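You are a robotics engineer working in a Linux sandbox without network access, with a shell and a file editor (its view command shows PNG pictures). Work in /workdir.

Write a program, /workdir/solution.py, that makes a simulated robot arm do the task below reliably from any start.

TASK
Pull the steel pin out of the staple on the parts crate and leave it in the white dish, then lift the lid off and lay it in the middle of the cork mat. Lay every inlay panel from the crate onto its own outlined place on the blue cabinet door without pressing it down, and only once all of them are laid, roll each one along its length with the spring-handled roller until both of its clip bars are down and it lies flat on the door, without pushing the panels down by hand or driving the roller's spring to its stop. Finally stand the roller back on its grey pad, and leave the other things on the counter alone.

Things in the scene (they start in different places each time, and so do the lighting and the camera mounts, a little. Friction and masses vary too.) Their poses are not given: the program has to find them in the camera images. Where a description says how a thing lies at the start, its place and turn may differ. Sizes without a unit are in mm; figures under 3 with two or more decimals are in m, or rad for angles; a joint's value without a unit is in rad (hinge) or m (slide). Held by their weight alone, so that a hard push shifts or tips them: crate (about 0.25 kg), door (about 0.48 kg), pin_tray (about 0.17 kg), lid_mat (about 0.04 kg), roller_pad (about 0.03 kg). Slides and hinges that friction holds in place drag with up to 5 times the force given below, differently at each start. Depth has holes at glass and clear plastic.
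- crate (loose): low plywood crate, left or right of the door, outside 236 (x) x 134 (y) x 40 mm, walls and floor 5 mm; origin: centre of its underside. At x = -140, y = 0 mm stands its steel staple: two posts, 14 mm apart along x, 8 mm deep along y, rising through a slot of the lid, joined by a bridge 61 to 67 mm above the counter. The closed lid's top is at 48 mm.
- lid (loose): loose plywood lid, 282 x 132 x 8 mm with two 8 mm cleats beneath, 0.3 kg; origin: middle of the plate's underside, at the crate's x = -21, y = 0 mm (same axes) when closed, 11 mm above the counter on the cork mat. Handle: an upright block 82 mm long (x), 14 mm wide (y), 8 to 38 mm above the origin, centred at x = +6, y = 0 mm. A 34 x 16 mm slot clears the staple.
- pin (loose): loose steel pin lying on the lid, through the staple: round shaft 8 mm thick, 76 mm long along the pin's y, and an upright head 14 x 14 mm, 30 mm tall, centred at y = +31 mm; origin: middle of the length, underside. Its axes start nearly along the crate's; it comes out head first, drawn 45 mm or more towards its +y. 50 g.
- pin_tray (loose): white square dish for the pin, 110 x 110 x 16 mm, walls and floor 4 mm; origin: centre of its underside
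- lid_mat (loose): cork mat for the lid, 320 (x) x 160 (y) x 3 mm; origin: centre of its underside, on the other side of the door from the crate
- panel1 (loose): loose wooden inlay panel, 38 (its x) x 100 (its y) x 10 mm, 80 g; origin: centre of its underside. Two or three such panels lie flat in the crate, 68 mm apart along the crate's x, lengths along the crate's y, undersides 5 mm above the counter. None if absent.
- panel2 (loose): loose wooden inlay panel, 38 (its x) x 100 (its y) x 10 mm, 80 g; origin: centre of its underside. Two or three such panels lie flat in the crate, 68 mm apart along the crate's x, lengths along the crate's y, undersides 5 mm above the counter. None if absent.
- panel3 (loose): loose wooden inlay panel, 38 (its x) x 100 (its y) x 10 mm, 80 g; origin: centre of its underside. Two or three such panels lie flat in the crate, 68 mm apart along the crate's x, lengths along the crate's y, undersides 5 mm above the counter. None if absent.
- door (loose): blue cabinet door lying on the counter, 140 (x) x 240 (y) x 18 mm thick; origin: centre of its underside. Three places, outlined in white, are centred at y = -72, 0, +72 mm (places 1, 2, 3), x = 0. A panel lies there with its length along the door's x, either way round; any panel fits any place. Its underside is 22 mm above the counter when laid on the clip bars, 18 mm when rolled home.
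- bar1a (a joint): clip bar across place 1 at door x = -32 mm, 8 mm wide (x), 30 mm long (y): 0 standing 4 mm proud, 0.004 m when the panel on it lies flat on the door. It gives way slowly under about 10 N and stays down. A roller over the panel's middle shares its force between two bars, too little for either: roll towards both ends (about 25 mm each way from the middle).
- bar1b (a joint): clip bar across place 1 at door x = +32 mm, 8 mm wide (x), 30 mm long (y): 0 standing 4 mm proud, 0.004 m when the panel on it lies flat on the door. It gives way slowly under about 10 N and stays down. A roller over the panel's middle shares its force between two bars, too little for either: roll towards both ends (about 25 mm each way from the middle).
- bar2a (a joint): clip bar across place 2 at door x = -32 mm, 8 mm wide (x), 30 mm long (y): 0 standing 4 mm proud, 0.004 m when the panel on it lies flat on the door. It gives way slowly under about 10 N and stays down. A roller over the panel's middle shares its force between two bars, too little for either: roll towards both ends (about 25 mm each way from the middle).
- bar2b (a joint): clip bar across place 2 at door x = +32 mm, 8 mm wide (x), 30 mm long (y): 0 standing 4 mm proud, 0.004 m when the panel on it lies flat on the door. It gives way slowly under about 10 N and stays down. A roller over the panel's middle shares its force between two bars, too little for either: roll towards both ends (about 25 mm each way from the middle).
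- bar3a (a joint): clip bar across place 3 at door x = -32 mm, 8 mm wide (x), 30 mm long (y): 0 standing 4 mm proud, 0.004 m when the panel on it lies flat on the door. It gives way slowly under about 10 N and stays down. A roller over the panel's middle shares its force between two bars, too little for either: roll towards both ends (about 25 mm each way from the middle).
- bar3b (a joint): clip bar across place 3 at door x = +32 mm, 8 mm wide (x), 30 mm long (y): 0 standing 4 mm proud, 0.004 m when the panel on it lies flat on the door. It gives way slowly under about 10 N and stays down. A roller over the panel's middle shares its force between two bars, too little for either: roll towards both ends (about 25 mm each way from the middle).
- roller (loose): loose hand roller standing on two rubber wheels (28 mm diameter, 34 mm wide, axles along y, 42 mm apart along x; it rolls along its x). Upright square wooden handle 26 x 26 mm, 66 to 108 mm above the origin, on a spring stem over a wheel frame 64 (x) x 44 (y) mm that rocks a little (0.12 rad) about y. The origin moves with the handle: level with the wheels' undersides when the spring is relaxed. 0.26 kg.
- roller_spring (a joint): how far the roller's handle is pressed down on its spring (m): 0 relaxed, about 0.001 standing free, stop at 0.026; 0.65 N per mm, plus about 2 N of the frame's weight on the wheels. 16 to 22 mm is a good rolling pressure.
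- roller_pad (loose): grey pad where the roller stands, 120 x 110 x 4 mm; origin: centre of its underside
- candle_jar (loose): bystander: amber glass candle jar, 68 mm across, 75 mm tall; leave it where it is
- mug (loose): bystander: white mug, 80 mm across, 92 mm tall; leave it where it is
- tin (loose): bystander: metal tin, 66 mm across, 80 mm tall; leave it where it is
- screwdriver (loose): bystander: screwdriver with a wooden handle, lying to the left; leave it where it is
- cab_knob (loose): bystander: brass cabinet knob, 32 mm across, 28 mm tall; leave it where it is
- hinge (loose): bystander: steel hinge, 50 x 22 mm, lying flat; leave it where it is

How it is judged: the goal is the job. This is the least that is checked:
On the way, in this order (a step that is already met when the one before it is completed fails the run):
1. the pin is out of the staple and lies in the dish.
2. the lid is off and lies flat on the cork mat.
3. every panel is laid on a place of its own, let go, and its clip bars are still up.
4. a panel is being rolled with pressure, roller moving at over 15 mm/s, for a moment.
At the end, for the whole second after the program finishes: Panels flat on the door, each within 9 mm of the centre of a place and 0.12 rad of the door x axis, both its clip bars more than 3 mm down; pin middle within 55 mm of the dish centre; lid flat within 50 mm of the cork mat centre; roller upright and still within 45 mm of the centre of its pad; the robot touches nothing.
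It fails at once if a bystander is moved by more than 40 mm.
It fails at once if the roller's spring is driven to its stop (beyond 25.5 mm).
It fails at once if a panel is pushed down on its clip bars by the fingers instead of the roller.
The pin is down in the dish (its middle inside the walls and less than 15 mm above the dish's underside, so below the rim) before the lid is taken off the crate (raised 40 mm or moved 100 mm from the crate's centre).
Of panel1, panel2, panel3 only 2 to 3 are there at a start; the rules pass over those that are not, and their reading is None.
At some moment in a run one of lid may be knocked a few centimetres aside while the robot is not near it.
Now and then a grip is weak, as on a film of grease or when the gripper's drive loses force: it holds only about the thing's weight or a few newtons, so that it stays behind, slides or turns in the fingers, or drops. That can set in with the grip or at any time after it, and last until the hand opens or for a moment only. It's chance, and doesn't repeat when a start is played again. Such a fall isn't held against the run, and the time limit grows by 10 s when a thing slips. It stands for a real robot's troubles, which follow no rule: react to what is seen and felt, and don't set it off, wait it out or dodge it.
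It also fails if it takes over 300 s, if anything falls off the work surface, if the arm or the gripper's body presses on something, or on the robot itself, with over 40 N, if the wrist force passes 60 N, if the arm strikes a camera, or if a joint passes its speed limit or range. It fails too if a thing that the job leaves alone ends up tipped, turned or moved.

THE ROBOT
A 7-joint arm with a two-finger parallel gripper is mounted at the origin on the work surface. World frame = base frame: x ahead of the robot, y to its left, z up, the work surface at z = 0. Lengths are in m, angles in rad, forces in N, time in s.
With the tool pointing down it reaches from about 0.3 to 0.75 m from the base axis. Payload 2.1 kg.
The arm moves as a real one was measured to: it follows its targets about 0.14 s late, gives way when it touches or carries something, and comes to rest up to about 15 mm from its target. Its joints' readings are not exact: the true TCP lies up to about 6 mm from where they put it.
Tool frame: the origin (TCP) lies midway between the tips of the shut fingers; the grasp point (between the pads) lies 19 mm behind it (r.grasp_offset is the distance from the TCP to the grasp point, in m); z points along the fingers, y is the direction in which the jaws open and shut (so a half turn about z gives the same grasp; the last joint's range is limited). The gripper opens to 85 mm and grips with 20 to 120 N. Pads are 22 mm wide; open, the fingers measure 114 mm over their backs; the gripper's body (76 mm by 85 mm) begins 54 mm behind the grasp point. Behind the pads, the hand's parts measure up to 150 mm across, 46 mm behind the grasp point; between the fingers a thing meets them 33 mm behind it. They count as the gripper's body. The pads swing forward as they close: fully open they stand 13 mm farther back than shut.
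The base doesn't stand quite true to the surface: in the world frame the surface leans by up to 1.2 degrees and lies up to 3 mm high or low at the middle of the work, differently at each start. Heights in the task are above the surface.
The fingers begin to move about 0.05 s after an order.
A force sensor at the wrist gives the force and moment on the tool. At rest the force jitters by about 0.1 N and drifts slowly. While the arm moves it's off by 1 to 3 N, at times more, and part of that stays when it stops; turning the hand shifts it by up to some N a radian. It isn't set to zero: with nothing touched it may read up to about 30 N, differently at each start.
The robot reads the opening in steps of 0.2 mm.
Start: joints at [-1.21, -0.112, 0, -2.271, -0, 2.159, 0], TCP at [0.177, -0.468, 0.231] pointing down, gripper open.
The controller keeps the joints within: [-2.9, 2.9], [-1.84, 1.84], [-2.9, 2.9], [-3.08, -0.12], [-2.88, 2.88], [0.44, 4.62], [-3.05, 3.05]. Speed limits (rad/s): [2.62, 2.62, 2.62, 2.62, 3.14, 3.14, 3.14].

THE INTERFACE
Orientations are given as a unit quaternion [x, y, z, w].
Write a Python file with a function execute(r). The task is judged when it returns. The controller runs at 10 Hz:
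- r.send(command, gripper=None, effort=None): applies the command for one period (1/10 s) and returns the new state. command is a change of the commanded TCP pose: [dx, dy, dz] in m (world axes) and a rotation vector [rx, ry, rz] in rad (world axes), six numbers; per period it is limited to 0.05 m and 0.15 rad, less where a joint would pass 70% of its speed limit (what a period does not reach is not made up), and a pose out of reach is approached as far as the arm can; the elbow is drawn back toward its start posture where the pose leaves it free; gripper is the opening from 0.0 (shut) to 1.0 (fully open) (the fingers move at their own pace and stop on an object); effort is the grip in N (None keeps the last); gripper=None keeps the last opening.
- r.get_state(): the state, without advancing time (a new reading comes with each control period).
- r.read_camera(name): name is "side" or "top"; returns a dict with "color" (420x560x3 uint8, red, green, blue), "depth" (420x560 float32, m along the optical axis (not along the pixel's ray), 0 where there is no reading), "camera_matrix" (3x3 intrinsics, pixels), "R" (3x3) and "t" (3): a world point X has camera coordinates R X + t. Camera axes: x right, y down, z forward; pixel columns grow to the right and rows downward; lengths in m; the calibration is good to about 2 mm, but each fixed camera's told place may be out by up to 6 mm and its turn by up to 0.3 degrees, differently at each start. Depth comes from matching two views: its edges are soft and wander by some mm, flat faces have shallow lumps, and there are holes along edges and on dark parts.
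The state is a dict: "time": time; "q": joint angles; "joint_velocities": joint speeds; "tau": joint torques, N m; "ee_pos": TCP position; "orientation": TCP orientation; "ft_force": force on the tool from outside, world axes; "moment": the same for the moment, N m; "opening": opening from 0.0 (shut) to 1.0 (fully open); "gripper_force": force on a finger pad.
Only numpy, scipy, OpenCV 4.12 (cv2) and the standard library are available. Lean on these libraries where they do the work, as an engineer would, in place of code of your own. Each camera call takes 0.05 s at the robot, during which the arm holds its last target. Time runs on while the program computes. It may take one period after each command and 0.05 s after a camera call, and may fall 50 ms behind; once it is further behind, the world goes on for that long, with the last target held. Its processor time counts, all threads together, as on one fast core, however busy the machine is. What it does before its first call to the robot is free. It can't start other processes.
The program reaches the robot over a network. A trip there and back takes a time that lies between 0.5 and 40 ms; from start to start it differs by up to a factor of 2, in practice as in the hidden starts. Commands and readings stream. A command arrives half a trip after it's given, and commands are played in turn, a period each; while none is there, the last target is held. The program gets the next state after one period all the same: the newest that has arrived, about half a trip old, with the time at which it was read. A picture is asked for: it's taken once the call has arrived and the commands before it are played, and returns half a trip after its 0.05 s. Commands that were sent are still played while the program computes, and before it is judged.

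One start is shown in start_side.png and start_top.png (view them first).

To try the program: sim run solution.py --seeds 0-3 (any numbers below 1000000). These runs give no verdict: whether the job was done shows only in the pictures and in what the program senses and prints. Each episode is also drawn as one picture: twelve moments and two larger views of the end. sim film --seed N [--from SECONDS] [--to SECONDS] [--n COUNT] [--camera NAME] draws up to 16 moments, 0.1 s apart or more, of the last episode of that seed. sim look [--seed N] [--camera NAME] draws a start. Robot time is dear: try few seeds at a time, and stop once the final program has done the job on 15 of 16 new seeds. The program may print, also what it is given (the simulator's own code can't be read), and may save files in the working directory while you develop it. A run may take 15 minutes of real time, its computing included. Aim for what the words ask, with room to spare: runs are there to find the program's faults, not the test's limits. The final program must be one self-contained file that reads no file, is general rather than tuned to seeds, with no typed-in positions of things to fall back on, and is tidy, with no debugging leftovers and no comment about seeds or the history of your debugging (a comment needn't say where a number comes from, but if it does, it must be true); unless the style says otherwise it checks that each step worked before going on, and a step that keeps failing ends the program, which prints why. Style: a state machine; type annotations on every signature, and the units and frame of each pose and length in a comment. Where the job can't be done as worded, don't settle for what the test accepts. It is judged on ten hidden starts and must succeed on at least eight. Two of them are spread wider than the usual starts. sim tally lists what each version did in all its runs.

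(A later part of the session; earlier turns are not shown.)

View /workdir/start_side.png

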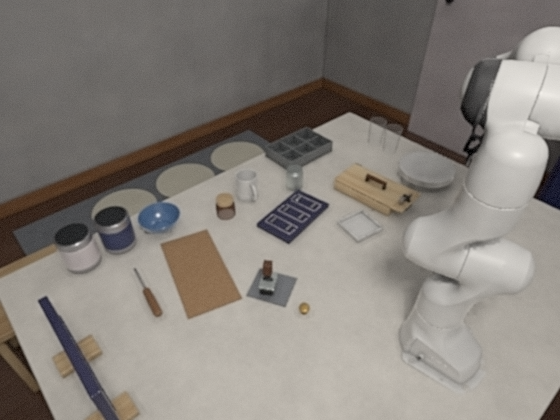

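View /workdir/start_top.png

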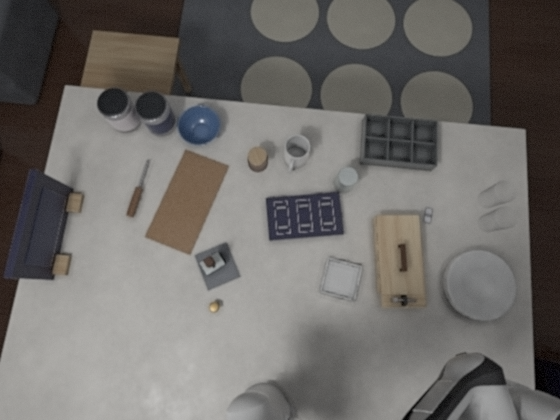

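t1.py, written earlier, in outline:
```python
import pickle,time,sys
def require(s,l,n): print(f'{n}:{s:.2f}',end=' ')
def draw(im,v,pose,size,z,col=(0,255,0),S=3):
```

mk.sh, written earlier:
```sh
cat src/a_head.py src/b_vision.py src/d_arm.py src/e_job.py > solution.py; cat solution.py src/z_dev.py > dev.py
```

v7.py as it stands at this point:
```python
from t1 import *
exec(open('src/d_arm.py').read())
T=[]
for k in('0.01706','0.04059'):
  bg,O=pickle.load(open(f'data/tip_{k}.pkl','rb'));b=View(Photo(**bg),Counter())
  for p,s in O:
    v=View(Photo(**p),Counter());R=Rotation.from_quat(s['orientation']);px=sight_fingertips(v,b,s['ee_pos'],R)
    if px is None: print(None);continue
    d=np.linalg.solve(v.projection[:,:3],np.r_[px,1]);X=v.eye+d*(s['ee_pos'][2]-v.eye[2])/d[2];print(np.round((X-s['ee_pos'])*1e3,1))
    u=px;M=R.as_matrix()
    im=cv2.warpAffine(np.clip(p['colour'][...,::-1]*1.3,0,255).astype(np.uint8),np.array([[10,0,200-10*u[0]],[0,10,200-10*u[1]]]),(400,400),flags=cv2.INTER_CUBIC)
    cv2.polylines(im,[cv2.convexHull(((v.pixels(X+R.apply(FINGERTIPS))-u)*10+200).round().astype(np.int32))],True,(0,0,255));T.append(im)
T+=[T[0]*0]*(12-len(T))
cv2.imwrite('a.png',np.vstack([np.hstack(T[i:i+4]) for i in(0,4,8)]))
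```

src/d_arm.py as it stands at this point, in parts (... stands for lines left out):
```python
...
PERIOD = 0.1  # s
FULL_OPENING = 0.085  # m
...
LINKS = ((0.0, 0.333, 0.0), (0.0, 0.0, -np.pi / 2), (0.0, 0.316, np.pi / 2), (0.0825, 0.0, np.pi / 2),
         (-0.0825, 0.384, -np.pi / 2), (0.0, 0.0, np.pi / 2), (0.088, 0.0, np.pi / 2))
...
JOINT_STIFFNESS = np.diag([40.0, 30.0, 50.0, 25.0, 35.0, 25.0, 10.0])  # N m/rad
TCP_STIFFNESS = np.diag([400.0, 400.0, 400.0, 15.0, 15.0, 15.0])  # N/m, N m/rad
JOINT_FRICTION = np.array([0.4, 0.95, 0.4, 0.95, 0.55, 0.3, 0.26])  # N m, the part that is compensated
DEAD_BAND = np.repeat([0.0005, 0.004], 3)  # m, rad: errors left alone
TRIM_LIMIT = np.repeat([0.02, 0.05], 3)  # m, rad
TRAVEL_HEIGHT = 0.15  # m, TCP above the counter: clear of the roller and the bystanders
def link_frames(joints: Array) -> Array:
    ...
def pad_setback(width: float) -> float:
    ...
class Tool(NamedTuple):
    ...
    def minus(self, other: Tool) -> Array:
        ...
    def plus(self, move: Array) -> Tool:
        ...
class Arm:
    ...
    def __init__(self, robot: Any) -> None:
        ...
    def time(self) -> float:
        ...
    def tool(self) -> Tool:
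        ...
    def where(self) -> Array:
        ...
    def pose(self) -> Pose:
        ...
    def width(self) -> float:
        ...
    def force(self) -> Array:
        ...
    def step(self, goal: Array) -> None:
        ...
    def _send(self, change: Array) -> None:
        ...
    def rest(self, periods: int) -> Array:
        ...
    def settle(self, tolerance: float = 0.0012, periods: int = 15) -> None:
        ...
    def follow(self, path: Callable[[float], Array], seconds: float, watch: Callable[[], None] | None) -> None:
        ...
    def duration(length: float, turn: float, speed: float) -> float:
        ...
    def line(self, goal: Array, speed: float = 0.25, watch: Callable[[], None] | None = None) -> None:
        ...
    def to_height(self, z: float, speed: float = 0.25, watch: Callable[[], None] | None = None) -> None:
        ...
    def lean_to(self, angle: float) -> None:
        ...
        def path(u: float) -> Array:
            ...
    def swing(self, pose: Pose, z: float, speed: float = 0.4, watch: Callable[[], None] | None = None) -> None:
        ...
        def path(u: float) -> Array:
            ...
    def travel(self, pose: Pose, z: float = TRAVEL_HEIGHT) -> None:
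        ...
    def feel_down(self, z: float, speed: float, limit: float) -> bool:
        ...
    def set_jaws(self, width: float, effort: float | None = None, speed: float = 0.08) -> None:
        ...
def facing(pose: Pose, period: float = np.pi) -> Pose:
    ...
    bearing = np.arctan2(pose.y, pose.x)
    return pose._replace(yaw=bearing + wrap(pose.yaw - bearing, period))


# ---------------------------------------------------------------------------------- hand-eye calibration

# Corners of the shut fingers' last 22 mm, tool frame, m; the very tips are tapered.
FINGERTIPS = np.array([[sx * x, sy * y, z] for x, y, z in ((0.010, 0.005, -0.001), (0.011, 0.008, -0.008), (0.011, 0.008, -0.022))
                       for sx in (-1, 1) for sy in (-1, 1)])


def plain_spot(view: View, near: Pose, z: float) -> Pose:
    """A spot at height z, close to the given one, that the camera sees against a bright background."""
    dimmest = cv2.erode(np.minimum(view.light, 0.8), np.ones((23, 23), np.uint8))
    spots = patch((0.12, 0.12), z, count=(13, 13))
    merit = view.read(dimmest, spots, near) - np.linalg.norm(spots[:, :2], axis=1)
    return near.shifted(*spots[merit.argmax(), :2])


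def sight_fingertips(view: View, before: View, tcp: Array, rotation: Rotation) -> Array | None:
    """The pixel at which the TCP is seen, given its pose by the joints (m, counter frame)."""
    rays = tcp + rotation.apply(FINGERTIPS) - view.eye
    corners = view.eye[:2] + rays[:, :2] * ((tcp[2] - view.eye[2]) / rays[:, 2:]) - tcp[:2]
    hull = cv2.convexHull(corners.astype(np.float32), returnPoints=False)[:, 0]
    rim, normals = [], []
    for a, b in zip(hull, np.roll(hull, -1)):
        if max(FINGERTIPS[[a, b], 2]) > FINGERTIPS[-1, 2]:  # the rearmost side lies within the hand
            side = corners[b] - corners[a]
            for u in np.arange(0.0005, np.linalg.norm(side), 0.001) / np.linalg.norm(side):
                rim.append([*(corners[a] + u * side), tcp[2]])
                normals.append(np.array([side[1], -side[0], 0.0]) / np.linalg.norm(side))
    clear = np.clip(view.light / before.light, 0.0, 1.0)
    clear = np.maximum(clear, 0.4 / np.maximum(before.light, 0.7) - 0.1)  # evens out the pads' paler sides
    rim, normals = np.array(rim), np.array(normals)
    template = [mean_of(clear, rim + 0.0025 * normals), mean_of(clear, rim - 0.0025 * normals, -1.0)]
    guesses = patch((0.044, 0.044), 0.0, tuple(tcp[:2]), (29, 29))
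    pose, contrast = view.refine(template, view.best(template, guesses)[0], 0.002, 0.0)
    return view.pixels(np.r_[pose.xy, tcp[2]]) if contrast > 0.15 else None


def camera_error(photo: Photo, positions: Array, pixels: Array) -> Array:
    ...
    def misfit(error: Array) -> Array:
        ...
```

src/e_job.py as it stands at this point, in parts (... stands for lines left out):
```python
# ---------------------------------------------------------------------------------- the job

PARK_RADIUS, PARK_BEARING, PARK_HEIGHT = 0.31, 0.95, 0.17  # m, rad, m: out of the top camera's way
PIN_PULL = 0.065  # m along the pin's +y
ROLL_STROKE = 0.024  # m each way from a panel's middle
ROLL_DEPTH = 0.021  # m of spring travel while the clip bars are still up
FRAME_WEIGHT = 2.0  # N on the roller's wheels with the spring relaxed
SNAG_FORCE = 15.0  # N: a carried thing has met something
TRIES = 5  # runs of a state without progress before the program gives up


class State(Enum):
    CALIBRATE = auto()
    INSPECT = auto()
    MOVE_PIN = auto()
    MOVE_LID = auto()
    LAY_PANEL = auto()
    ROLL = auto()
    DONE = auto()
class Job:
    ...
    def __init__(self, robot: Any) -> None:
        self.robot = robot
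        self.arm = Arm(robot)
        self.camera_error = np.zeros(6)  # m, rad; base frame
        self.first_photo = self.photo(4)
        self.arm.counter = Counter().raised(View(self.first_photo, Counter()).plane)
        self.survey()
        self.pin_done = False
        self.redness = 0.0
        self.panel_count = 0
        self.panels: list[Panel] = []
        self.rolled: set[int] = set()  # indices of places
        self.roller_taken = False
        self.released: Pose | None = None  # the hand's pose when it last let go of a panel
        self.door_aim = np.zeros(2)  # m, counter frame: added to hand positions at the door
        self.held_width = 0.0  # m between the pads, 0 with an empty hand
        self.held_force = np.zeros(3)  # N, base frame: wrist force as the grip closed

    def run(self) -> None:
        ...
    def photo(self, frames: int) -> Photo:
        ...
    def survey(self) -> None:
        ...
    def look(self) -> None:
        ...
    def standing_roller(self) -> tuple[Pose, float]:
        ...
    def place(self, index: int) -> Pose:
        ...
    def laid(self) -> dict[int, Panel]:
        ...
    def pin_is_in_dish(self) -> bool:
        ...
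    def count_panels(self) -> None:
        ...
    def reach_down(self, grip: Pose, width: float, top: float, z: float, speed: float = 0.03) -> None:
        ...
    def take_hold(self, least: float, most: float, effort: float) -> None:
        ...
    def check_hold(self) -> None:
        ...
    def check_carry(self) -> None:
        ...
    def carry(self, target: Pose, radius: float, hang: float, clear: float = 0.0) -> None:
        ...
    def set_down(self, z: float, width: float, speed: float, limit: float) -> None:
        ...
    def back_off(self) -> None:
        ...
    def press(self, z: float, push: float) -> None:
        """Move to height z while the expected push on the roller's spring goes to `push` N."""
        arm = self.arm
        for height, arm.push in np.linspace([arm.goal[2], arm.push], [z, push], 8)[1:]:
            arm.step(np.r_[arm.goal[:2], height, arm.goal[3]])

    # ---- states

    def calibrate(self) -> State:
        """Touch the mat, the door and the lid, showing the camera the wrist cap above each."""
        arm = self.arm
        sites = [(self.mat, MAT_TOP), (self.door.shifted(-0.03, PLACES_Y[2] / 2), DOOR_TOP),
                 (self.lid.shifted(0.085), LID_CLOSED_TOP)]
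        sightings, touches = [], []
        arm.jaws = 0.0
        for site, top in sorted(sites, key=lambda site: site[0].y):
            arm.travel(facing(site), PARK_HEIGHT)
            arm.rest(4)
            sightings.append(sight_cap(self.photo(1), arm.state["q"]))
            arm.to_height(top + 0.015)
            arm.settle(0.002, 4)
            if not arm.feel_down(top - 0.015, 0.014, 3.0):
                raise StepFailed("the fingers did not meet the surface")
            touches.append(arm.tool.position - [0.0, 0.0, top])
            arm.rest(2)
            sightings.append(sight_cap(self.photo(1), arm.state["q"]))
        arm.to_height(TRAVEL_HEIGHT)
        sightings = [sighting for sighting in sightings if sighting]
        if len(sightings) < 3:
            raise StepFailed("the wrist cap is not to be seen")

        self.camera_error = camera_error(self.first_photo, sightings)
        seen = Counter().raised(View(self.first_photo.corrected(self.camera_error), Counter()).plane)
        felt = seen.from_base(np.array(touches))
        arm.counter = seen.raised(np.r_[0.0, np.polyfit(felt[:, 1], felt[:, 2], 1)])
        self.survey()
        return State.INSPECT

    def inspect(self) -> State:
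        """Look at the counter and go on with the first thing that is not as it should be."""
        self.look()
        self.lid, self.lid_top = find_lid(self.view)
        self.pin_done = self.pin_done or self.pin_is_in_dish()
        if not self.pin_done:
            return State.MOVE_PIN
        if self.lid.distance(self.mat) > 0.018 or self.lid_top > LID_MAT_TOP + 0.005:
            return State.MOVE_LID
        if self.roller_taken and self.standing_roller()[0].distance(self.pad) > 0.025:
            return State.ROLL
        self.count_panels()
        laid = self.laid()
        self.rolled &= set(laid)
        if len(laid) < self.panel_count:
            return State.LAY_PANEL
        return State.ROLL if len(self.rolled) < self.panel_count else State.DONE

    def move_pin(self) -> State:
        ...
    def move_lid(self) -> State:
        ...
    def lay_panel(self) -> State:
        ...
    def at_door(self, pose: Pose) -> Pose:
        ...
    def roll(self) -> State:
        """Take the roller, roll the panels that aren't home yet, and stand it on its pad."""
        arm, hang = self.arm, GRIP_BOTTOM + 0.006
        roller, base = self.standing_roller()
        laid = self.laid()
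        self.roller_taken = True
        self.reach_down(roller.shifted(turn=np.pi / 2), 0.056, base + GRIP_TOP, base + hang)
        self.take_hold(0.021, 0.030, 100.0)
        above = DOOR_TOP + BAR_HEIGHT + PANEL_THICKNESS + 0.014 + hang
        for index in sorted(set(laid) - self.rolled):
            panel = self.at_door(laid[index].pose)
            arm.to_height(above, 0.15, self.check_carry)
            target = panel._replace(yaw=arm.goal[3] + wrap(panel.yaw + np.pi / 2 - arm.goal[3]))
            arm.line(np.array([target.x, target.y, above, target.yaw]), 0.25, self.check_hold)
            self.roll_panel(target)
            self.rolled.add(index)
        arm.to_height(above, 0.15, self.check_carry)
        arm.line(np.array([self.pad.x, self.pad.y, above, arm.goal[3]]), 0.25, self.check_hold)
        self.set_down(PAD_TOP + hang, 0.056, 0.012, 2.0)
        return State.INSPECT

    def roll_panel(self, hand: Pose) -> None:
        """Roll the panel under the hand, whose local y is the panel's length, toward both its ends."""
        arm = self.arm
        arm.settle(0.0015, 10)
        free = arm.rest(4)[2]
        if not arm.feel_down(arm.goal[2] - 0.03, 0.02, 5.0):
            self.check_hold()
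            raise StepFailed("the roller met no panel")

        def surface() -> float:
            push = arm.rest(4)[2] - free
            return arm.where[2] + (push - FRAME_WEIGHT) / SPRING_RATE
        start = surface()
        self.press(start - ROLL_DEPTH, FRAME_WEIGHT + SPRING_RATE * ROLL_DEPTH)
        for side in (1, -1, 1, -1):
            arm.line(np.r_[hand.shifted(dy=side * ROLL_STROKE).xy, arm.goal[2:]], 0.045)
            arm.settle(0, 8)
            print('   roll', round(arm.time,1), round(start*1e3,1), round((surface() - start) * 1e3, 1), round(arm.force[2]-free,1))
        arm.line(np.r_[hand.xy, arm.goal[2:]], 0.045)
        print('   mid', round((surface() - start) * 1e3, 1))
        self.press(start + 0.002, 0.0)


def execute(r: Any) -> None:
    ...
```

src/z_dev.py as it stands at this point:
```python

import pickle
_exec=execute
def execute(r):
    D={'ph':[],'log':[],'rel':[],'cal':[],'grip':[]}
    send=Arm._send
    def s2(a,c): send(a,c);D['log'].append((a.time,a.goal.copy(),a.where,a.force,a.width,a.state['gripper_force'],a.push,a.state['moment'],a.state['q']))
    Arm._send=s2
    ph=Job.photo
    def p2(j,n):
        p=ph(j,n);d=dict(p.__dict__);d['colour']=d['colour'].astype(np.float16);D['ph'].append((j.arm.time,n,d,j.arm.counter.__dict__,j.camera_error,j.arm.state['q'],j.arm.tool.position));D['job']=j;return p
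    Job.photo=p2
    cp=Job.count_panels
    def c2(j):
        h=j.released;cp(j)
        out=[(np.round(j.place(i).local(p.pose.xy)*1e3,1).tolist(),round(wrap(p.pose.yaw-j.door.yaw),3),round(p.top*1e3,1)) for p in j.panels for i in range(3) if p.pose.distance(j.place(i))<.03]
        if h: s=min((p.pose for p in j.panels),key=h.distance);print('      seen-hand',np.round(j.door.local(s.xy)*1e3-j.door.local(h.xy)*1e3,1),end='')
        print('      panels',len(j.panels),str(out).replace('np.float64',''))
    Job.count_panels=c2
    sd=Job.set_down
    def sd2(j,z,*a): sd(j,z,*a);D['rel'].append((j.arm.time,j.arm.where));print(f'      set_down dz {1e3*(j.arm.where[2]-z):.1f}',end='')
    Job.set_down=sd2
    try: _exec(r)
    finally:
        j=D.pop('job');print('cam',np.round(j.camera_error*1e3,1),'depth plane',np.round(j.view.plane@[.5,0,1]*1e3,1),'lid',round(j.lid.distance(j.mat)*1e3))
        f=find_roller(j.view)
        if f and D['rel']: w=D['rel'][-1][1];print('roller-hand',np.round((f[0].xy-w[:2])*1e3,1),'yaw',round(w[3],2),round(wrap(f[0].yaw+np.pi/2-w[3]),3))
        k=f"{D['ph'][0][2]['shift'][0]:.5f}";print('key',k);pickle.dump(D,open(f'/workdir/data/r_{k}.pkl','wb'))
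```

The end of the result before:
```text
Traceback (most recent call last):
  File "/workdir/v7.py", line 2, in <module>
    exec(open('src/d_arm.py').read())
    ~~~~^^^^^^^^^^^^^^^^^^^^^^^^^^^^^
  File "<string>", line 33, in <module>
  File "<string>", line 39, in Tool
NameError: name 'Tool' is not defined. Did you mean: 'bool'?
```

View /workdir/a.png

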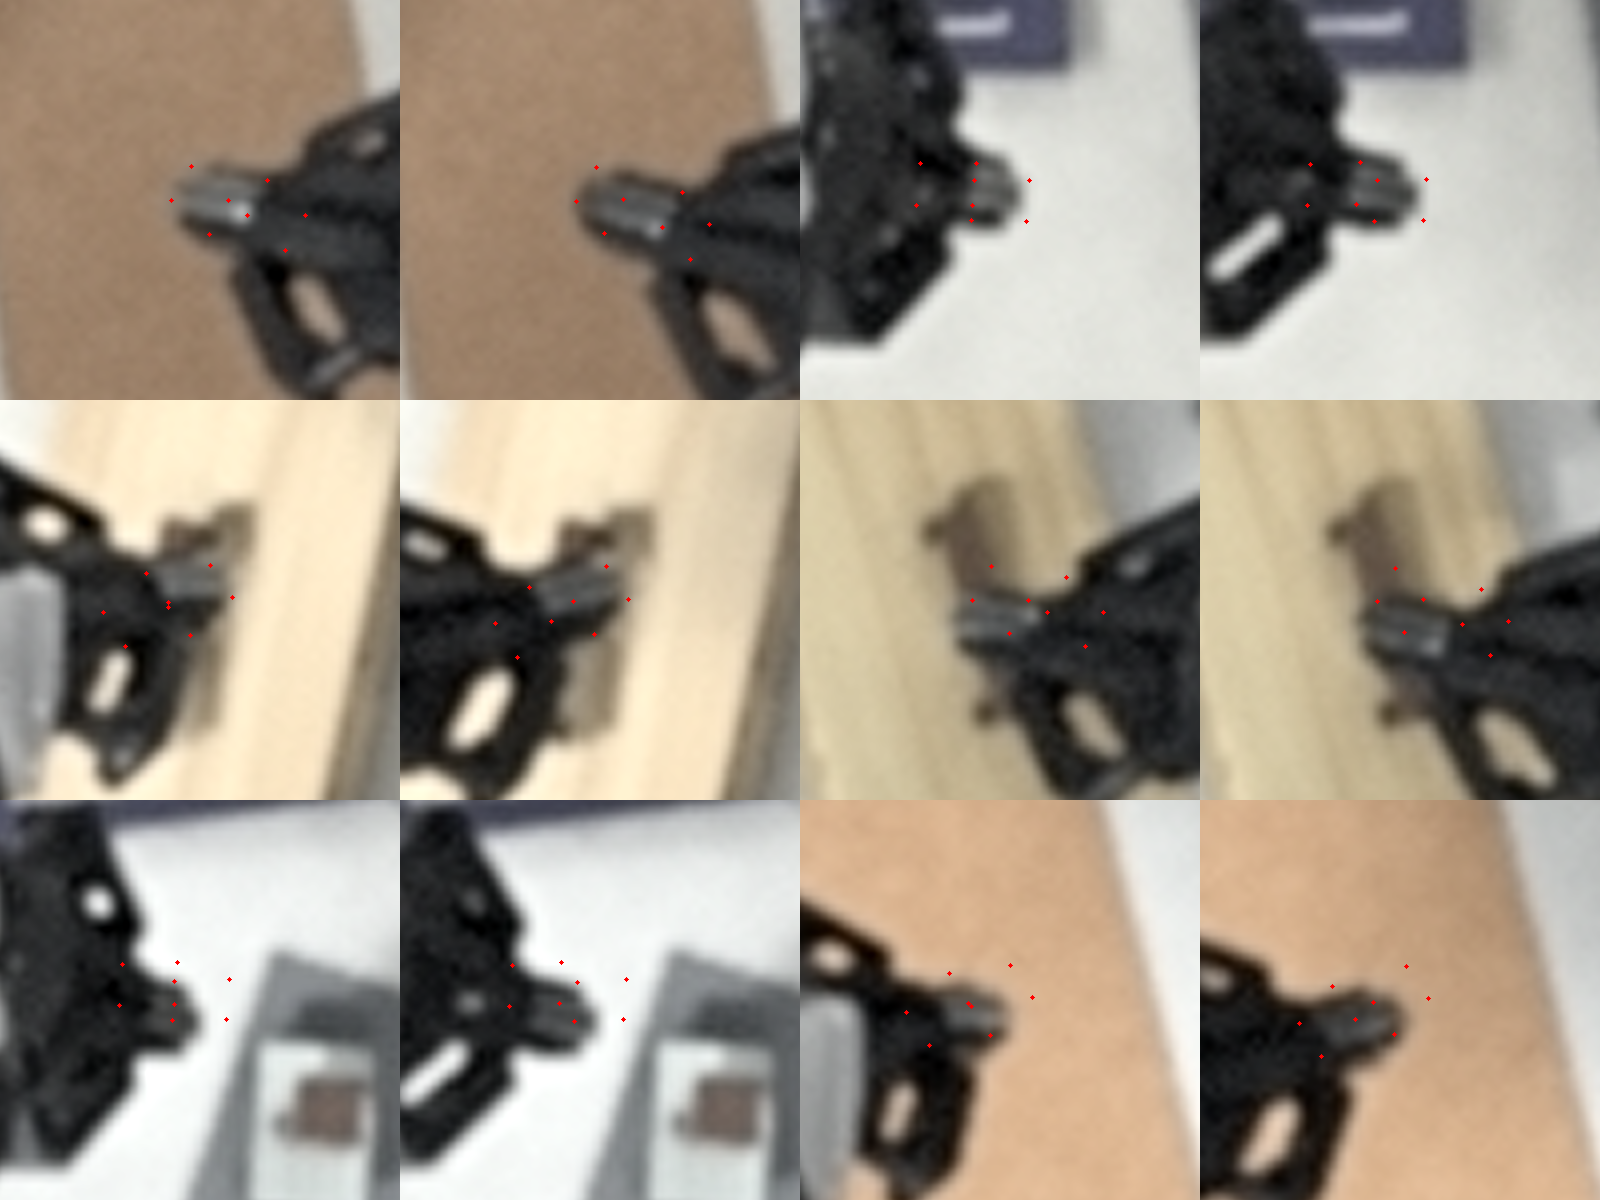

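```bash
cd /workdir; sed -i "s#^exec(open('src/a_head.py').*#exec(''.join(open(f'src/{n}.py').read() for n in('a_head','b_vision','d_arm')))#" t1.py; sed -i '2d' v7.py; python3 v7.py
```

View /workdir/a.png

```text
[-3.2  6.5  0. ]
[-3.   5.7  0. ]
[-3.1  1.2  0. ]
[-2.9  0.9 -0. ]
[ 5.4 21.7  0. ]
[ 1.3 23.6 -0. ]
None
[-8.8 13.2  0. ]
[-11.5   8.7  -0. ]
[-11.4   9.    0. ]
[-9.6  3.3  0. ]
[-8.3  2.8  0. ]
<string>:707: RuntimeWarning: invalid value encountered in divide
<string>:707: RuntimeWarning: divide by zero encountered in divide
```

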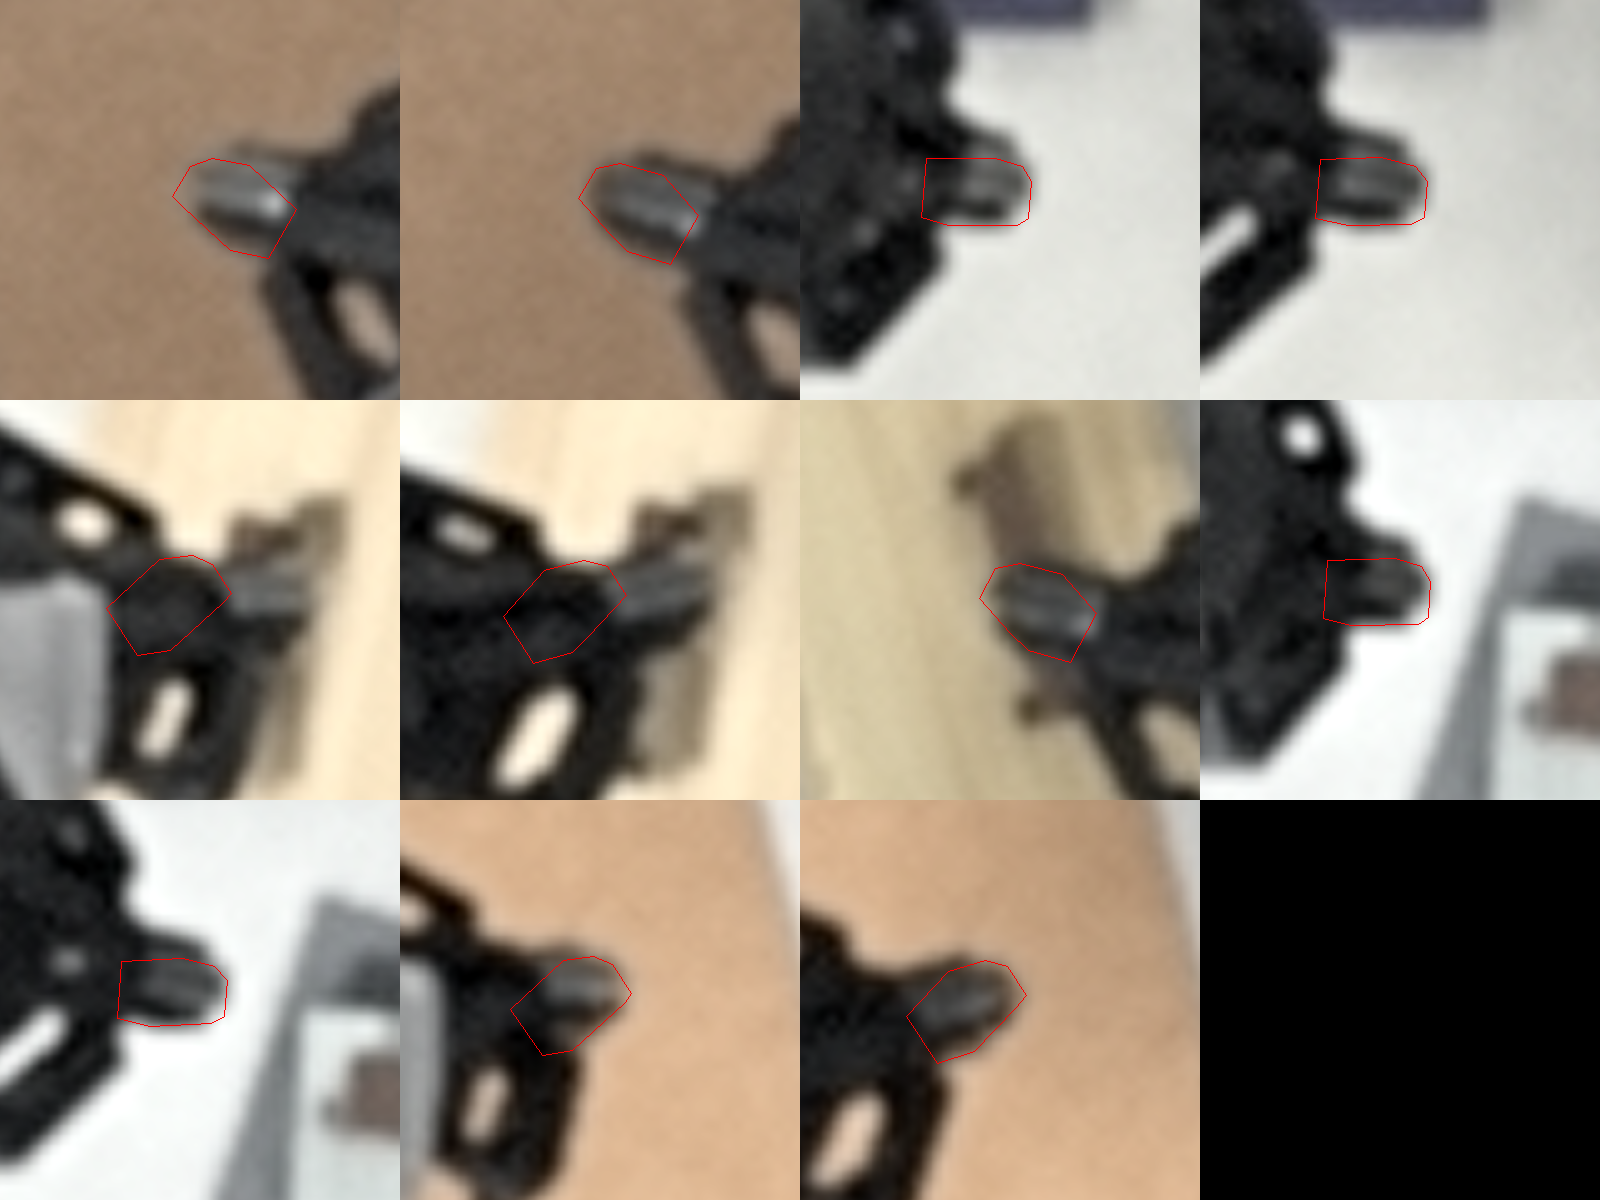

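```bash
cd /workdir; python3 - <<'E'
s=open('src/d_arm.py').read()
a=s.index('FINGERTIPS = ');b=s.index('def plain_spot')
s=s[:a]+'''FINGERTIPS = np.array([[sx * x, sy * y, z] for sx in (-1, 1) for sy in (-1, 1)
                       for x, y, z in ((0.0105, 0.006, -0.001), (0.011, 0.0125, -0.013), (0.011, 0.013, -0.022))])


'''+s[b:]
s=s.replace("np.clip(view.light / before.light, 0.0, 1.0)\n    clear = np.maximum(clear, 0.4 / np.maximum(before.light, 0.7) - 0.1)","np.clip(view.light / np.maximum(before.light, 0.1), 0.45, 1.0)")
s=s.replace("  # evens out the pads' paler sides","  # the floor evens out the pads' paler sides")
s=s.replace("    return view.pixels(np.r_[pose.xy, tcp[2]]) if contrast > 0.15","    global CON;CON=contrast\n    return view.pixels(np.r_[pose.xy, tcp[2]]) if contrast > 0.15")
open('src/d_arm.py','w').write(s)
E
cat > v8.py <<'E'
import t1
from t1 import *
S=[]
for k,idx in(('0.01706',(0,1,2,3)),('0.04059',(2,3,4,5))):
  bg,O=pickle.load(open(f'data/tip_{k}.pkl','rb'));b=View(Photo(**bg),Counter())
  S+=[(View(Photo(**O[i][0]),Counter()),b,O[i][1]['ee_pos'],Rotation.from_quat(O[i][1]['orientation'])) for i in idx]
R=[]
for x0 in(7,9,11):
 for y0 in(3,5,7,9):
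  for z1 in(8,13,18):
   for y1 in(10,11,12,13):
    t1.FINGERTIPS=np.array([[sx*x,sy*y,z] for sx in(-1,1) for sy in(-1,1) for x,y,z in((x0,y0,0),(11,y1,-z1),(11,y1+.5,-22))])*1e-3
    c=[]
    for a in S: sight_fingertips(*a);c.append(t1.CON)
    R.append((round(np.mean(c),4),x0,y0,z1,y1))
print(sorted(R)[::-1][:12])
E
python3 v8.py; python3 v7.py
```

View /workdir/a.png

```text
[(np.float64(0.3422), 9, 3, 13, 12), (np.float64(0.3416), 7, 3, 18, 12), (np.float64(0.3398), 7, 3, 13, 11), (np.float64(0.3397), 7, 3, 18, 13), (np.float64(0.3393), 7, 3, 13, 12), (np.float64(0.3376), 7, 5, 18, 12), (np.float64(0.336), 9, 3, 13, 11), (np.float64(0.3359), 11, 3, 13, 12), (np.float64(0.3351), 9, 5, 13, 12), (np.float64(0.3348), 7, 5, 13, 12), (np.float64(0.3347), 7, 5, 18, 13), (np.float64(0.3341), 9, 3, 18, 13)]
[-1.4  3.4  0. ]
[-1.8  4.1  0. ]
[0.3 1.8 0. ]
[ 0.4  1.3 -0. ]
[ 4.5 21.9  0. ]
[ 2.2 -0.7 -0. ]
[-9.5 11.4 -0. ]
[-10.2  11.9   0. ]
[-8.7  9.6 -0. ]
[-8.7 10.2  0. ]
[-9.4  5.8  0. ]
[-8.3  5.1  0. ]
```

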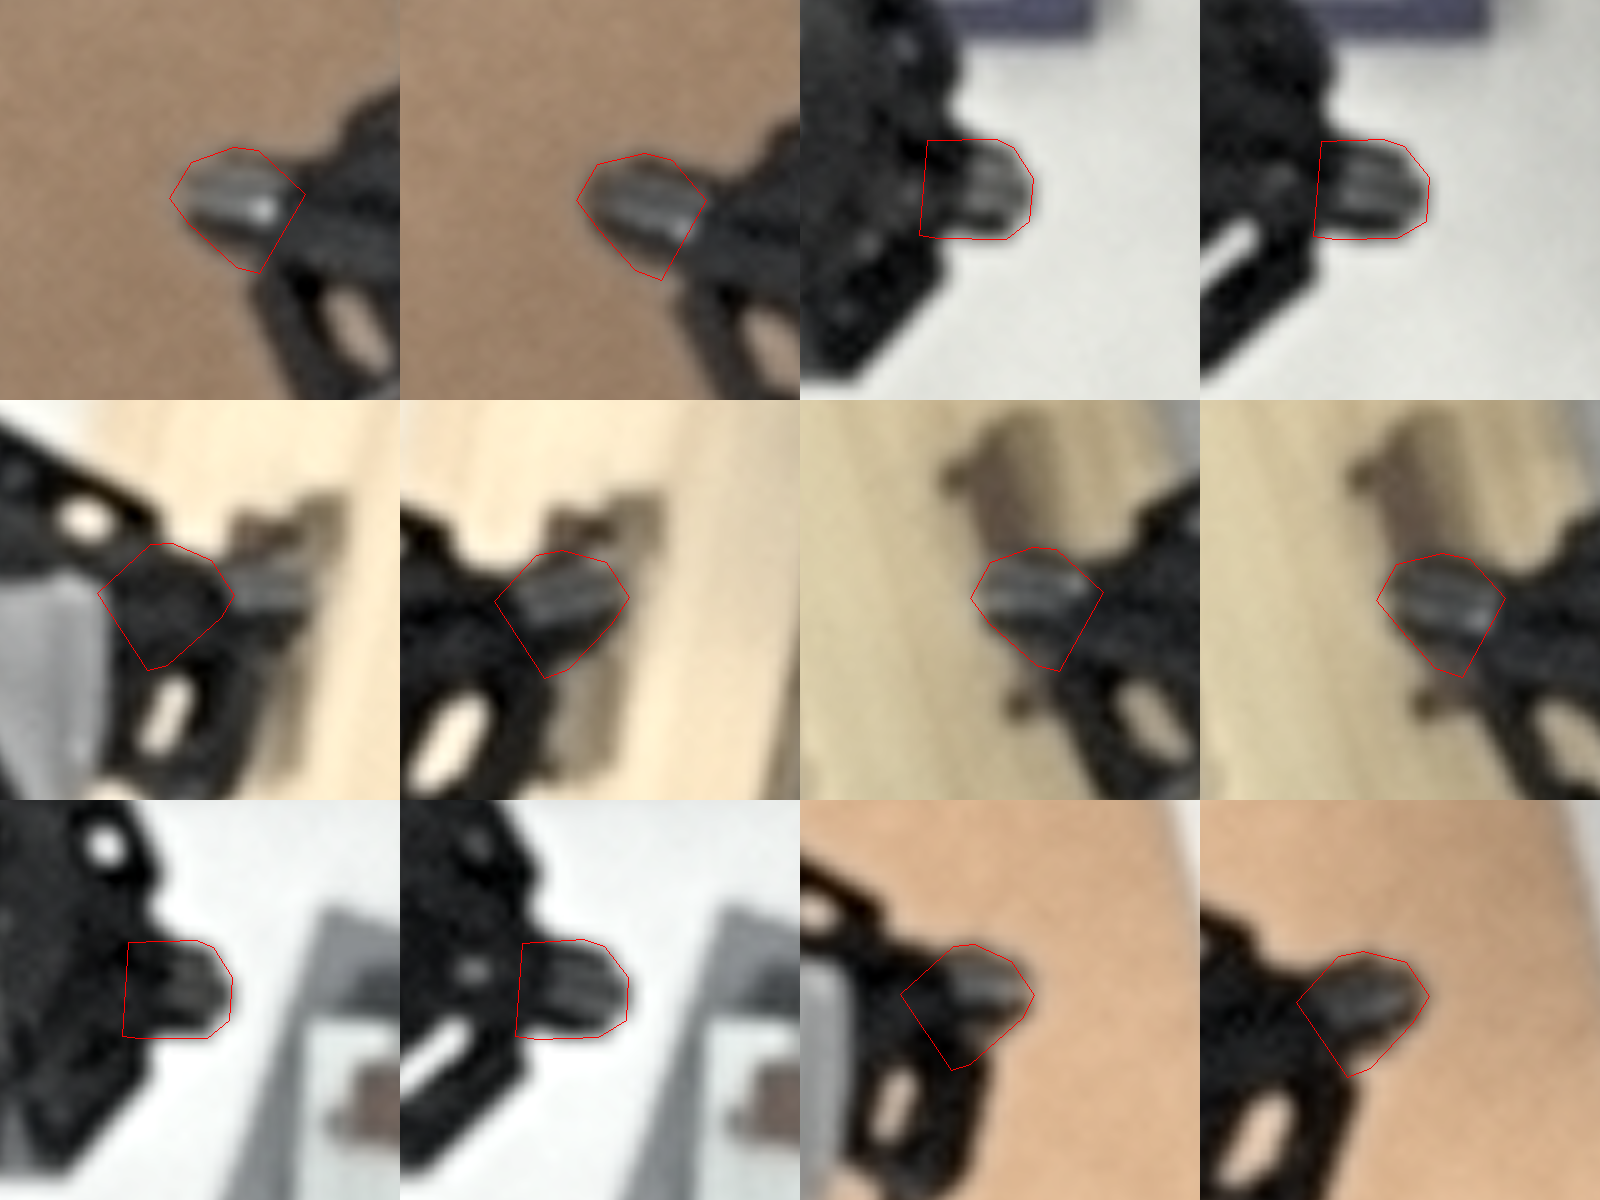

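```bash
cd /workdir; python3 - <<'E'
s=open('src/d_arm.py').read()
s=s.replace("((0.0105, 0.006, -0.001), (0.011, 0.0125, -0.013), (0.011, 0.013, -0.022))","((0.010, 0.004, 0.0), (0.011, 0.012, -0.013), (0.011, 0.0125, -0.022))").replace("    global CON;CON=contrast\n","")
open('src/d_arm.py','w').write(s)
s=open('src/e_job.py').read()
a=s.index('    def calibrate');b=s.index('    def inspect')
s=s[:a]+'''    def calibrate(self) -> State:
        """Show the camera the fingertips at three bearings, and feel the height of the lid and the door."""
        arm = self.arm
        arm.jaws = 0.0
        shows = [plain_spot(self.first, Pose(0.0, 0.0, bearing).shifted(SHOW_RADIUS), TRAVEL_HEIGHT)
                 for bearing in SHOW_BEARINGS]
        surfaces = [(self.lid.shifted(0.085), LID_CLOSED_TOP), (self.door.shifted(-0.03, PLACES_Y[2] / 2), DOOR_TOP)]
        sightings, touches = [], []
        for show in shows:
            sightings += self.show_fingertips(show)
            touches += [self.touch(spot, top) for spot, top in surfaces if min(shows, key=spot.distance) is show]
        if len(sightings) < 2:
            raise StepFailed("the fingertips are not to be seen")
        error = camera_error(self.first_photo, *map(np.array, zip(*sightings)))
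        seen = Counter().raised(View(self.first_photo.corrected(error), Counter()).plane)
        felt = seen.from_base(np.array(touches))
        self.camera_error, arm.counter = error, seen.raised(np.r_[0.0, np.polyfit(felt[:, 1], felt[:, 2], 1)])
        self.survey()
        return State.INSPECT

    def show_fingertips(self, spot: Pose) -> list[tuple[Array, Array]]:
        """Lean the hand out from under the arm; gives [(TCP in m in the base frame, its pixel)] if it's seen."""
        arm = self.arm
        lean = SHOW_LEAN if spot.y < -0.2 else -SHOW_LEAN
        arm.travel(spot._replace(yaw=np.arctan2(spot.y, spot.x) + np.copysign(np.pi / 2, lean)))
        arm.lean_to(lean)
        arm.rest(4)
        view = View(self.photo(2), arm.counter)
        position, rotation = arm.tool
        pixel = sight_fingertips(view, self.first, arm.counter.from_base(position), arm.counter.rotation.inv() * rotation)
        arm.lean_to(0.0)
        return [] if pixel is None else [(position, pixel)]

    def touch(self, spot: Pose, top: float) -> Array:
        """Feel a surface `top` m high with shut fingers; gives the counter's point under it (m, base frame)."""
        arm = self.arm
        arm.travel(spot._replace(yaw=arm.goal[3]))
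        arm.to_height(top + 0.018)
        arm.rest(2)
        if not arm.feel_down(top - 0.018, 0.015, 3.0):
            raise StepFailed("the fingers did not meet the surface")
        return arm.tool.position - [0.0, 0.0, top]

'''+s[b:]
a=s.index('    def roll_panel');b=s.index('def execute')
s=s[:a]+'''    def roll_panel(self, hand: Pose, fresh: bool) -> None:
        """Roll the panel under the hand, whose local y is the panel's length, from end to end until it's home.

        The spring tells how high the panel is: it must sink by the bars' height if it is `fresh`, that is
        not rolled before, and in any case lie as low at one end as at the other and sink no further.
        """
        arm = self.arm
        arm.settle(0.0015, 10)
        free = arm.rest(4)[2]
        if not arm.feel_down(arm.goal[2] - 0.04, 0.02, 5.0):
            self.check_hold()
            raise StepFailed("the roller met no panel")

        def level(periods: int) -> float:
            """TCP height (m) at which the spring would be just relaxed."""
            push = arm.rest(periods)[2] - free
            return arm.where[2] + (push - FRAME_WEIGHT) / SPRING_RATE

        def check_pressure() -> None:
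            self.check_hold()
            if not PUSH_RANGE[0] < arm.force[2] - free < PUSH_RANGE[1]:
                raise StepFailed(f"the roller pushes with {arm.force[2] - free:.0f} N")

        start = level(4)
        self.press(start - ROLL_DEPTH, FRAME_WEIGHT + SPRING_RATE * ROLL_DEPTH)
        sinks: list[float] = []
        for stroke in range(MOST_STROKES):
            self.roll_to(hand, ROLL_STROKE * (-1) ** stroke, check_pressure)
            sinks.append(start - level(8))
            if stroke >= 2 and abs(sinks[-1] - sinks[-2]) < 0.0012 and min(sinks[-2:]) > (0.0034 if fresh else -0.002):
                break
        else:
            raise StepFailed(f"the clip bars stay up: sunk {1000 * min(sinks[-2:]):.1f} mm")
        self.roll_to(hand, 0.0, check_pressure)
        self.press(start + 0.002, 0.0)

    def roll_to(self, hand: Pose, offset: float, watch: Callable[[], None]) -> None:
        """Roll to `offset` m along the local y of `hand`, stopping by the measured position.

        A wheel that overruns the panel's end shoots the panel off its place.
        """
        arm = self.arm
        along = hand.local(arm.pose.xy)[1]
        side = np.sign(offset - along)
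        for _ in range(60):
            left = side * (offset - hand.local(arm.pose.xy)[1])
            if left < 0.002:
                return
            along += side * PERIOD * (0.028 if left > 0.012 else 0.012)
            arm.step(np.r_[hand.shifted(dy=along).xy, arm.goal[2:]])
            watch()
            if side * (along - hand.local(arm.pose.xy)[1]) > 0.025:
                break
        raise StepFailed("the roller does not roll")


'''+s[b:]
s=s.replace('''            self.roll_panel(target)
''','''            fresh = index not in self.pressed
            self.pressed.add(index)
            self.roll_panel(target, fresh)
''')
s=s.replace('''        self.rolled: set[int] = set()  # indices of places
''','''        self.pressed: set[int] = set()  # places that the roller has been on
        self.rolled: set[int] = set()  # places whose panel is home
''')
s=s.replace('''PIN_PULL =''','''SHOW_RADIUS, SHOW_BEARINGS, SHOW_LEAN = 0.53, (-0.6, 0.05, 0.6), 0.72  # m, rad, rad: to show the fingertips
PIN_PULL =''')
s=s.replace("ROLL_STROKE = 0.024","ROLL_STROKE = 0.023").replace("SNAG_FORCE =","PUSH_RANGE = (9.5, 17.9)  # N on the roller: less is a slipping grip, more is close to the spring's stop\nMOST_STROKES = 8\nSNAG_FORCE =")
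s=s.replace("0.054","0.052")
s=s.replace('''        for height, arm.push in np.linspace([arm.goal[2], arm.push], [z, push], 8)[1:]:
''','''        start = np.array([arm.goal[2], arm.push])
        for u in np.linspace(0.1, 1.0, 10):
            height, arm.push = start + u * (2 - u) * ([z, push] - start)
''')
open('src/e_job.py','w').write(s)
s=open('src/z_dev.py').read()
s=s.replace("    try: _exec(r)","""    rt=Job.roll_to;st={}
    def rt2(j,h,o,w):
        a=j.arm;L=D['log']
        if 'n' in st: print(f"[{1e3*h.local(a.pose.xy)[1]:.1f} lv {1e3*(a.where[2]+(np.mean([l[3][2] for l in L[-4:]])-st['f']-2)/650):.1f} F {a.force[2]-st['f']:.1f}]",end=' ')
        else:
            k=len(L)-1
            while L[k][1][2]<L[k-1][1][2]+1e-9 or L[k][6] or L[k][1][2]<.116: 
                k-=1
                if L[k][1][2]>.1165: break
            st['f']=np.mean([l[3][2] for l in L[k-1:k+1]]);print(f'      start {1e3*(a.goal[2]+ROLL_DEPTH):.1f}',end=' ')
        st['n']=1
        try: rt(j,h,o,w)
        except StepFailed: st.clear();raise
        if o==0: print('Fmax',round(max(l[3][2] for l in L[-150:] if l[6])-st['f'],1));st.clear()
    Job.roll_to=rt2
    ce=camera_error
    def ce2(p,X,px):
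        e=ce(p,X,px);c=p.corrected(e);s=(X@c.rotation.T+c.shift)@c.matrix.T;print('cal',np.round(X[:,:2],2).tolist(),np.round(s[:,:2]/s[:,2:]-px,2).tolist());return e
    globals()['camera_error']=ce2
    try: _exec(r)""")
open('src/z_dev.py','w').write(s)
E
sh mk.sh; sim run dev.py --seeds 1-4
```

```text
seed 1: ran (189.38 s, 0.14 s of it while the program computed)
  peaks (forces smoothed over 0.04 s; joint_speed as a share of its limit): {'wrist_N': 13.37, 'joint_speed': 0.47}
  printed:
    cal [[0.42, -0.27], [0.54, 0.08], [0.44, 0.3]] [[0.17, -0.21], [0.12, 0.11], [-0.23, 0.03]]
     29.3 s  next: MOVE_PIN
          set_down dz -0.1 49.1 s  next: MOVE_LID
          set_down dz 2.4      panels 3 []
     68.2 s  next: LAY_PANEL
          set_down dz 1.1      seen-hand [2.3 1.5]      panels 3 [([0.2, 1.0], (0.055), 30.9)]
     86.2 s  next: LAY_PANEL
          set_down dz -0.4      seen-hand [-0.6  0.9]      panels 3 [([0.6, -1.3], (0.02), 30.6), ([0.3, 0.8], (0.055), 30.2)]
    102.0 s  next: LAY_PANEL
    108.4 s  LAY_PANEL failed: it slipped out of the fingers
          panels 3 [([0.7, -1.4], (0.018), 30.5), ([0.8, 0.4], (0.057), 30.4)]
    112.2 s  next: LAY_PANEL
          set_down dz 0.2      seen-hand [-0.9  2. ]      panels 3 [([0.1, -1.6], (0.008), 30.2), ([0.7, 0.4], (0.058), 31.2), ([0.7, 0.1], (-0.017), 32.2)]
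    128.7 s  next: ROLL
          start 103.5 [25.4 lv 100.4 F 15.1] [-25.4 lv 99.3 F 13.9] [24.0 lv 99.1 F 13.5] Fmax 16.0
          start 103.9 [26.4 lv 100.3 F 14.9] [-24.8 lv 99.3 F 13.7] [24.6 lv 99.1 F 13.1] Fmax 16.1
          start 104.0 [25.8 lv 100.8 F 15.3] [-25.3 lv 99.6 F 13.8] [24.0 lv 99.9 F 13.5] Fmax 16.5
          set_down dz 1.7      panels 3 [([0.2, -1.1], (0.003), 27.0), ([0.3, 0.9], (0.043), 27.1), ([1.4, -0.3], (-0.015), 27.0)]
    187.8 s  next: DONE
    cam [ 4.6 -5.4  9.4 -2.2 -2.   2.2] depth plane 10.9 lid 2
    roller-hand [-3.1  1.4] yaw -1.4 0.016
    key 0.04059
seed 2: ran (149.51 s, 0.13 s of it while the program computed)
  peaks (forces smoothed over 0.04 s; joint_speed as a share of its limit): {'wrist_N': 14.23, 'joint_speed': 0.45}
  printed:
    cal [[0.44, -0.29], [0.53, -0.03], [0.44, 0.23]] [[0.13, -0.03], [0.0, -0.04], [-0.13, 0.08]]
     30.3 s  next: MOVE_PIN
          set_down dz 3.5 50.2 s  next: MOVE_LID
          set_down dz 1.9      panels 2 []
     70.2 s  next: LAY_PANEL
          set_down dz -0.3      seen-hand [ 1.3 -0.8]      panels 2 [([3.7, -0.8], (0.011), 30.9)]
     87.8 s  next: LAY_PANEL
          set_down dz -0.2      seen-hand [ 0.3 -1.9]      panels 2 [([1.0, -0.4], (-0.023), 31.2), ([4.4, -0.7], (0.029), 31.0)]
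    103.3 s  next: ROLL
          start 108.4 [30.1 lv 104.9 F 15.1] [-23.2 lv 104.2 F 13.7] [23.7 lv 103.7 F 12.9] Fmax 16.7
          start 107.9 [37.2 lv 103.0 F 15.3] [-25.0 lv 103.9 F 13.5] [24.7 lv 103.3 F 12.9] Fmax 16.8
          set_down dz -0.1      panels 2 [([0.9, -0.1], (-0.02), 27.6), ([4.7, -1.5], (0.029), 27.5)]
    147.9 s  next: DONE
    cam [-2.9  0.4  6.7 -0.2  0.8  0.7] depth plane 10.4 lid 10
    roller-hand [-2.4  1.9] yaw 1.69 0.008
    key 0.06549
seed 3: ran (195.33 s, 0.13 s of it while the program computed)
  peaks (forces smoothed over 0.04 s; joint_speed as a share of its limit): {'wrist_N': 14.37, 'joint_speed': 0.48}
  printed:
    cal [[0.45, -0.24], [0.52, 0.06], [0.44, 0.3]] [[-0.19, -0.05], [0.72, -0.22], [-0.53, 0.25]]
     29.3 s  next: MOVE_PIN
          set_down dz -0.2 47.2 s  next: MOVE_LID
          set_down dz 2.6      panels 3 []
     65.4 s  next: LAY_PANEL
          set_down dz 0.5      seen-hand [-4.3 -1.2]      panels 3 [([-4.2, -1.6], (0.05), 29.2)]
     83.3 s  next: LAY_PANEL
          set_down dz 0.8      seen-hand [-5.7 -1.5]      panels 3 [([-3.8, -2.8], (0.023), 29.0), ([-5.5, -3.1], (-0.018), 29.6)]
    101.3 s  next: LAY_PANEL
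          set_down dz 1.2      seen-hand [-2.1 -2.3]      panels 3 [([-1.5, -1.9], (0.019), 29.7), ([-3.8, -2.6], (0.015), 29.4)]
    116.1 s  next: LAY_PANEL
          set_down dz 0.5      seen-hand [-6.2 -1.7]      panels 3 [([-0.8, -1.9], (0.019), 30.0), ([-4.7, -1.0], (0.021), 32.3), ([-4.1, -2.7], (0.017), 29.1)]
    132.4 s  next: ROLL
          start 103.8 [27.9 lv 100.2 F 14.8] [-24.5 lv 100.3 F 14.1] [22.8 lv 99.6 F 13.3] Fmax 17.2
          start 104.1 [28.9 lv 100.6 F 14.9] [-24.7 lv 99.9 F 13.7] [23.9 lv 99.5 F 13.3] Fmax 16.8
          start 103.7 [29.8 lv 99.9 F 15.2] [-23.7 lv 100.2 F 14.0] [23.7 lv 99.7 F 13.5] Fmax 16.9
          set_down dz 0.8      panels 3 [([-2.3, -3.0], (0.021), 26.4), ([-2.9, 0.5], (-0.001), 26.2), ([-1.5, -5.2], (0.007), 29.3)]
    193.8 s  next: DONE
    cam [ 0.8  0.6  8.   1.8 -0.7  1.1] depth plane 11.5 lid 3
    roller-hand [-3.7  1.3] yaw 1.76 0.012
    key 0.01606
seed 4: ran (196.8 s, 0.07 s of it while the program computed)
  peaks (forces smoothed over 0.04 s; joint_speed as a share of its limit): {'wrist_N': 12.66, 'joint_speed': 0.45}
  printed:
    cal [[0.44, -0.32], [0.48, -0.03], [0.41, 0.25]] [[0.09, -0.29], [0.34, -0.04], [-0.42, 0.26]]
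     27.6 s  next: MOVE_PIN
          set_down dz -1.3 45.1 s  next: MOVE_LID
          set_down dz -1.5      panels 2 []
     62.7 s  next: LAY_PANEL
          set_down dz 0.0      seen-hand [ 1.7 -2. ]      panels 2 [([1.2, -1.7], (-0.028), 30.2)]
     80.1 s  next: LAY_PANEL
          set_down dz -0.7      seen-hand [ 2.1 -1.6]      panels 2 [([1.4, -1.4], (-0.006), 29.9), ([2.3, 0.1], (0.015), 29.7)]
     95.5 s  next: ROLL
          start 104.0 [34.1 lv 97.1 F 13.7] [-24.5 lv 97.3 F 11.9] [24.7 lv 94.3 F 9.8] 115.7 s  ROLL failed: the roller pushes with 9 N
    121.8 s  next: ROLL
    133.9 s  ROLL failed: the roller met no panel
    139.2 s  next: ROLL
          start 98.8 [22.6 lv 94.8 F 14.0] [-23.2 lv 87.1 F 10.7] 155.5 s  ROLL failed: the roller pushes with 8 N
    162.8 s  next: ROLL
    174.8 s  ROLL failed: the roller met no panel
    180.2 s  next: ROLL
    190.9 s  ROLL failed: the roller met no panel
    195.3 s  next: ROLL
    Giving up: ROLL keeps failing: the roller met no panel.
    cam [ 4.3  0.1 13.  -0.1 -2.1  5.3] depth plane -1.3 lid 3
    roller-hand [  5.6 -75. ] yaw 0.03 -1.569
    key -0.02935
seed 1 drawn, picture: /workdir/pics/film_24_1.png
seed 2 drawn, picture: /workdir/pics/film_24_2.png
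seed 3 drawn, picture: /workdir/pics/film_24_3.png
seed 4 drawn, picture: /workdir/pics/film_24_4.png
4 run
```

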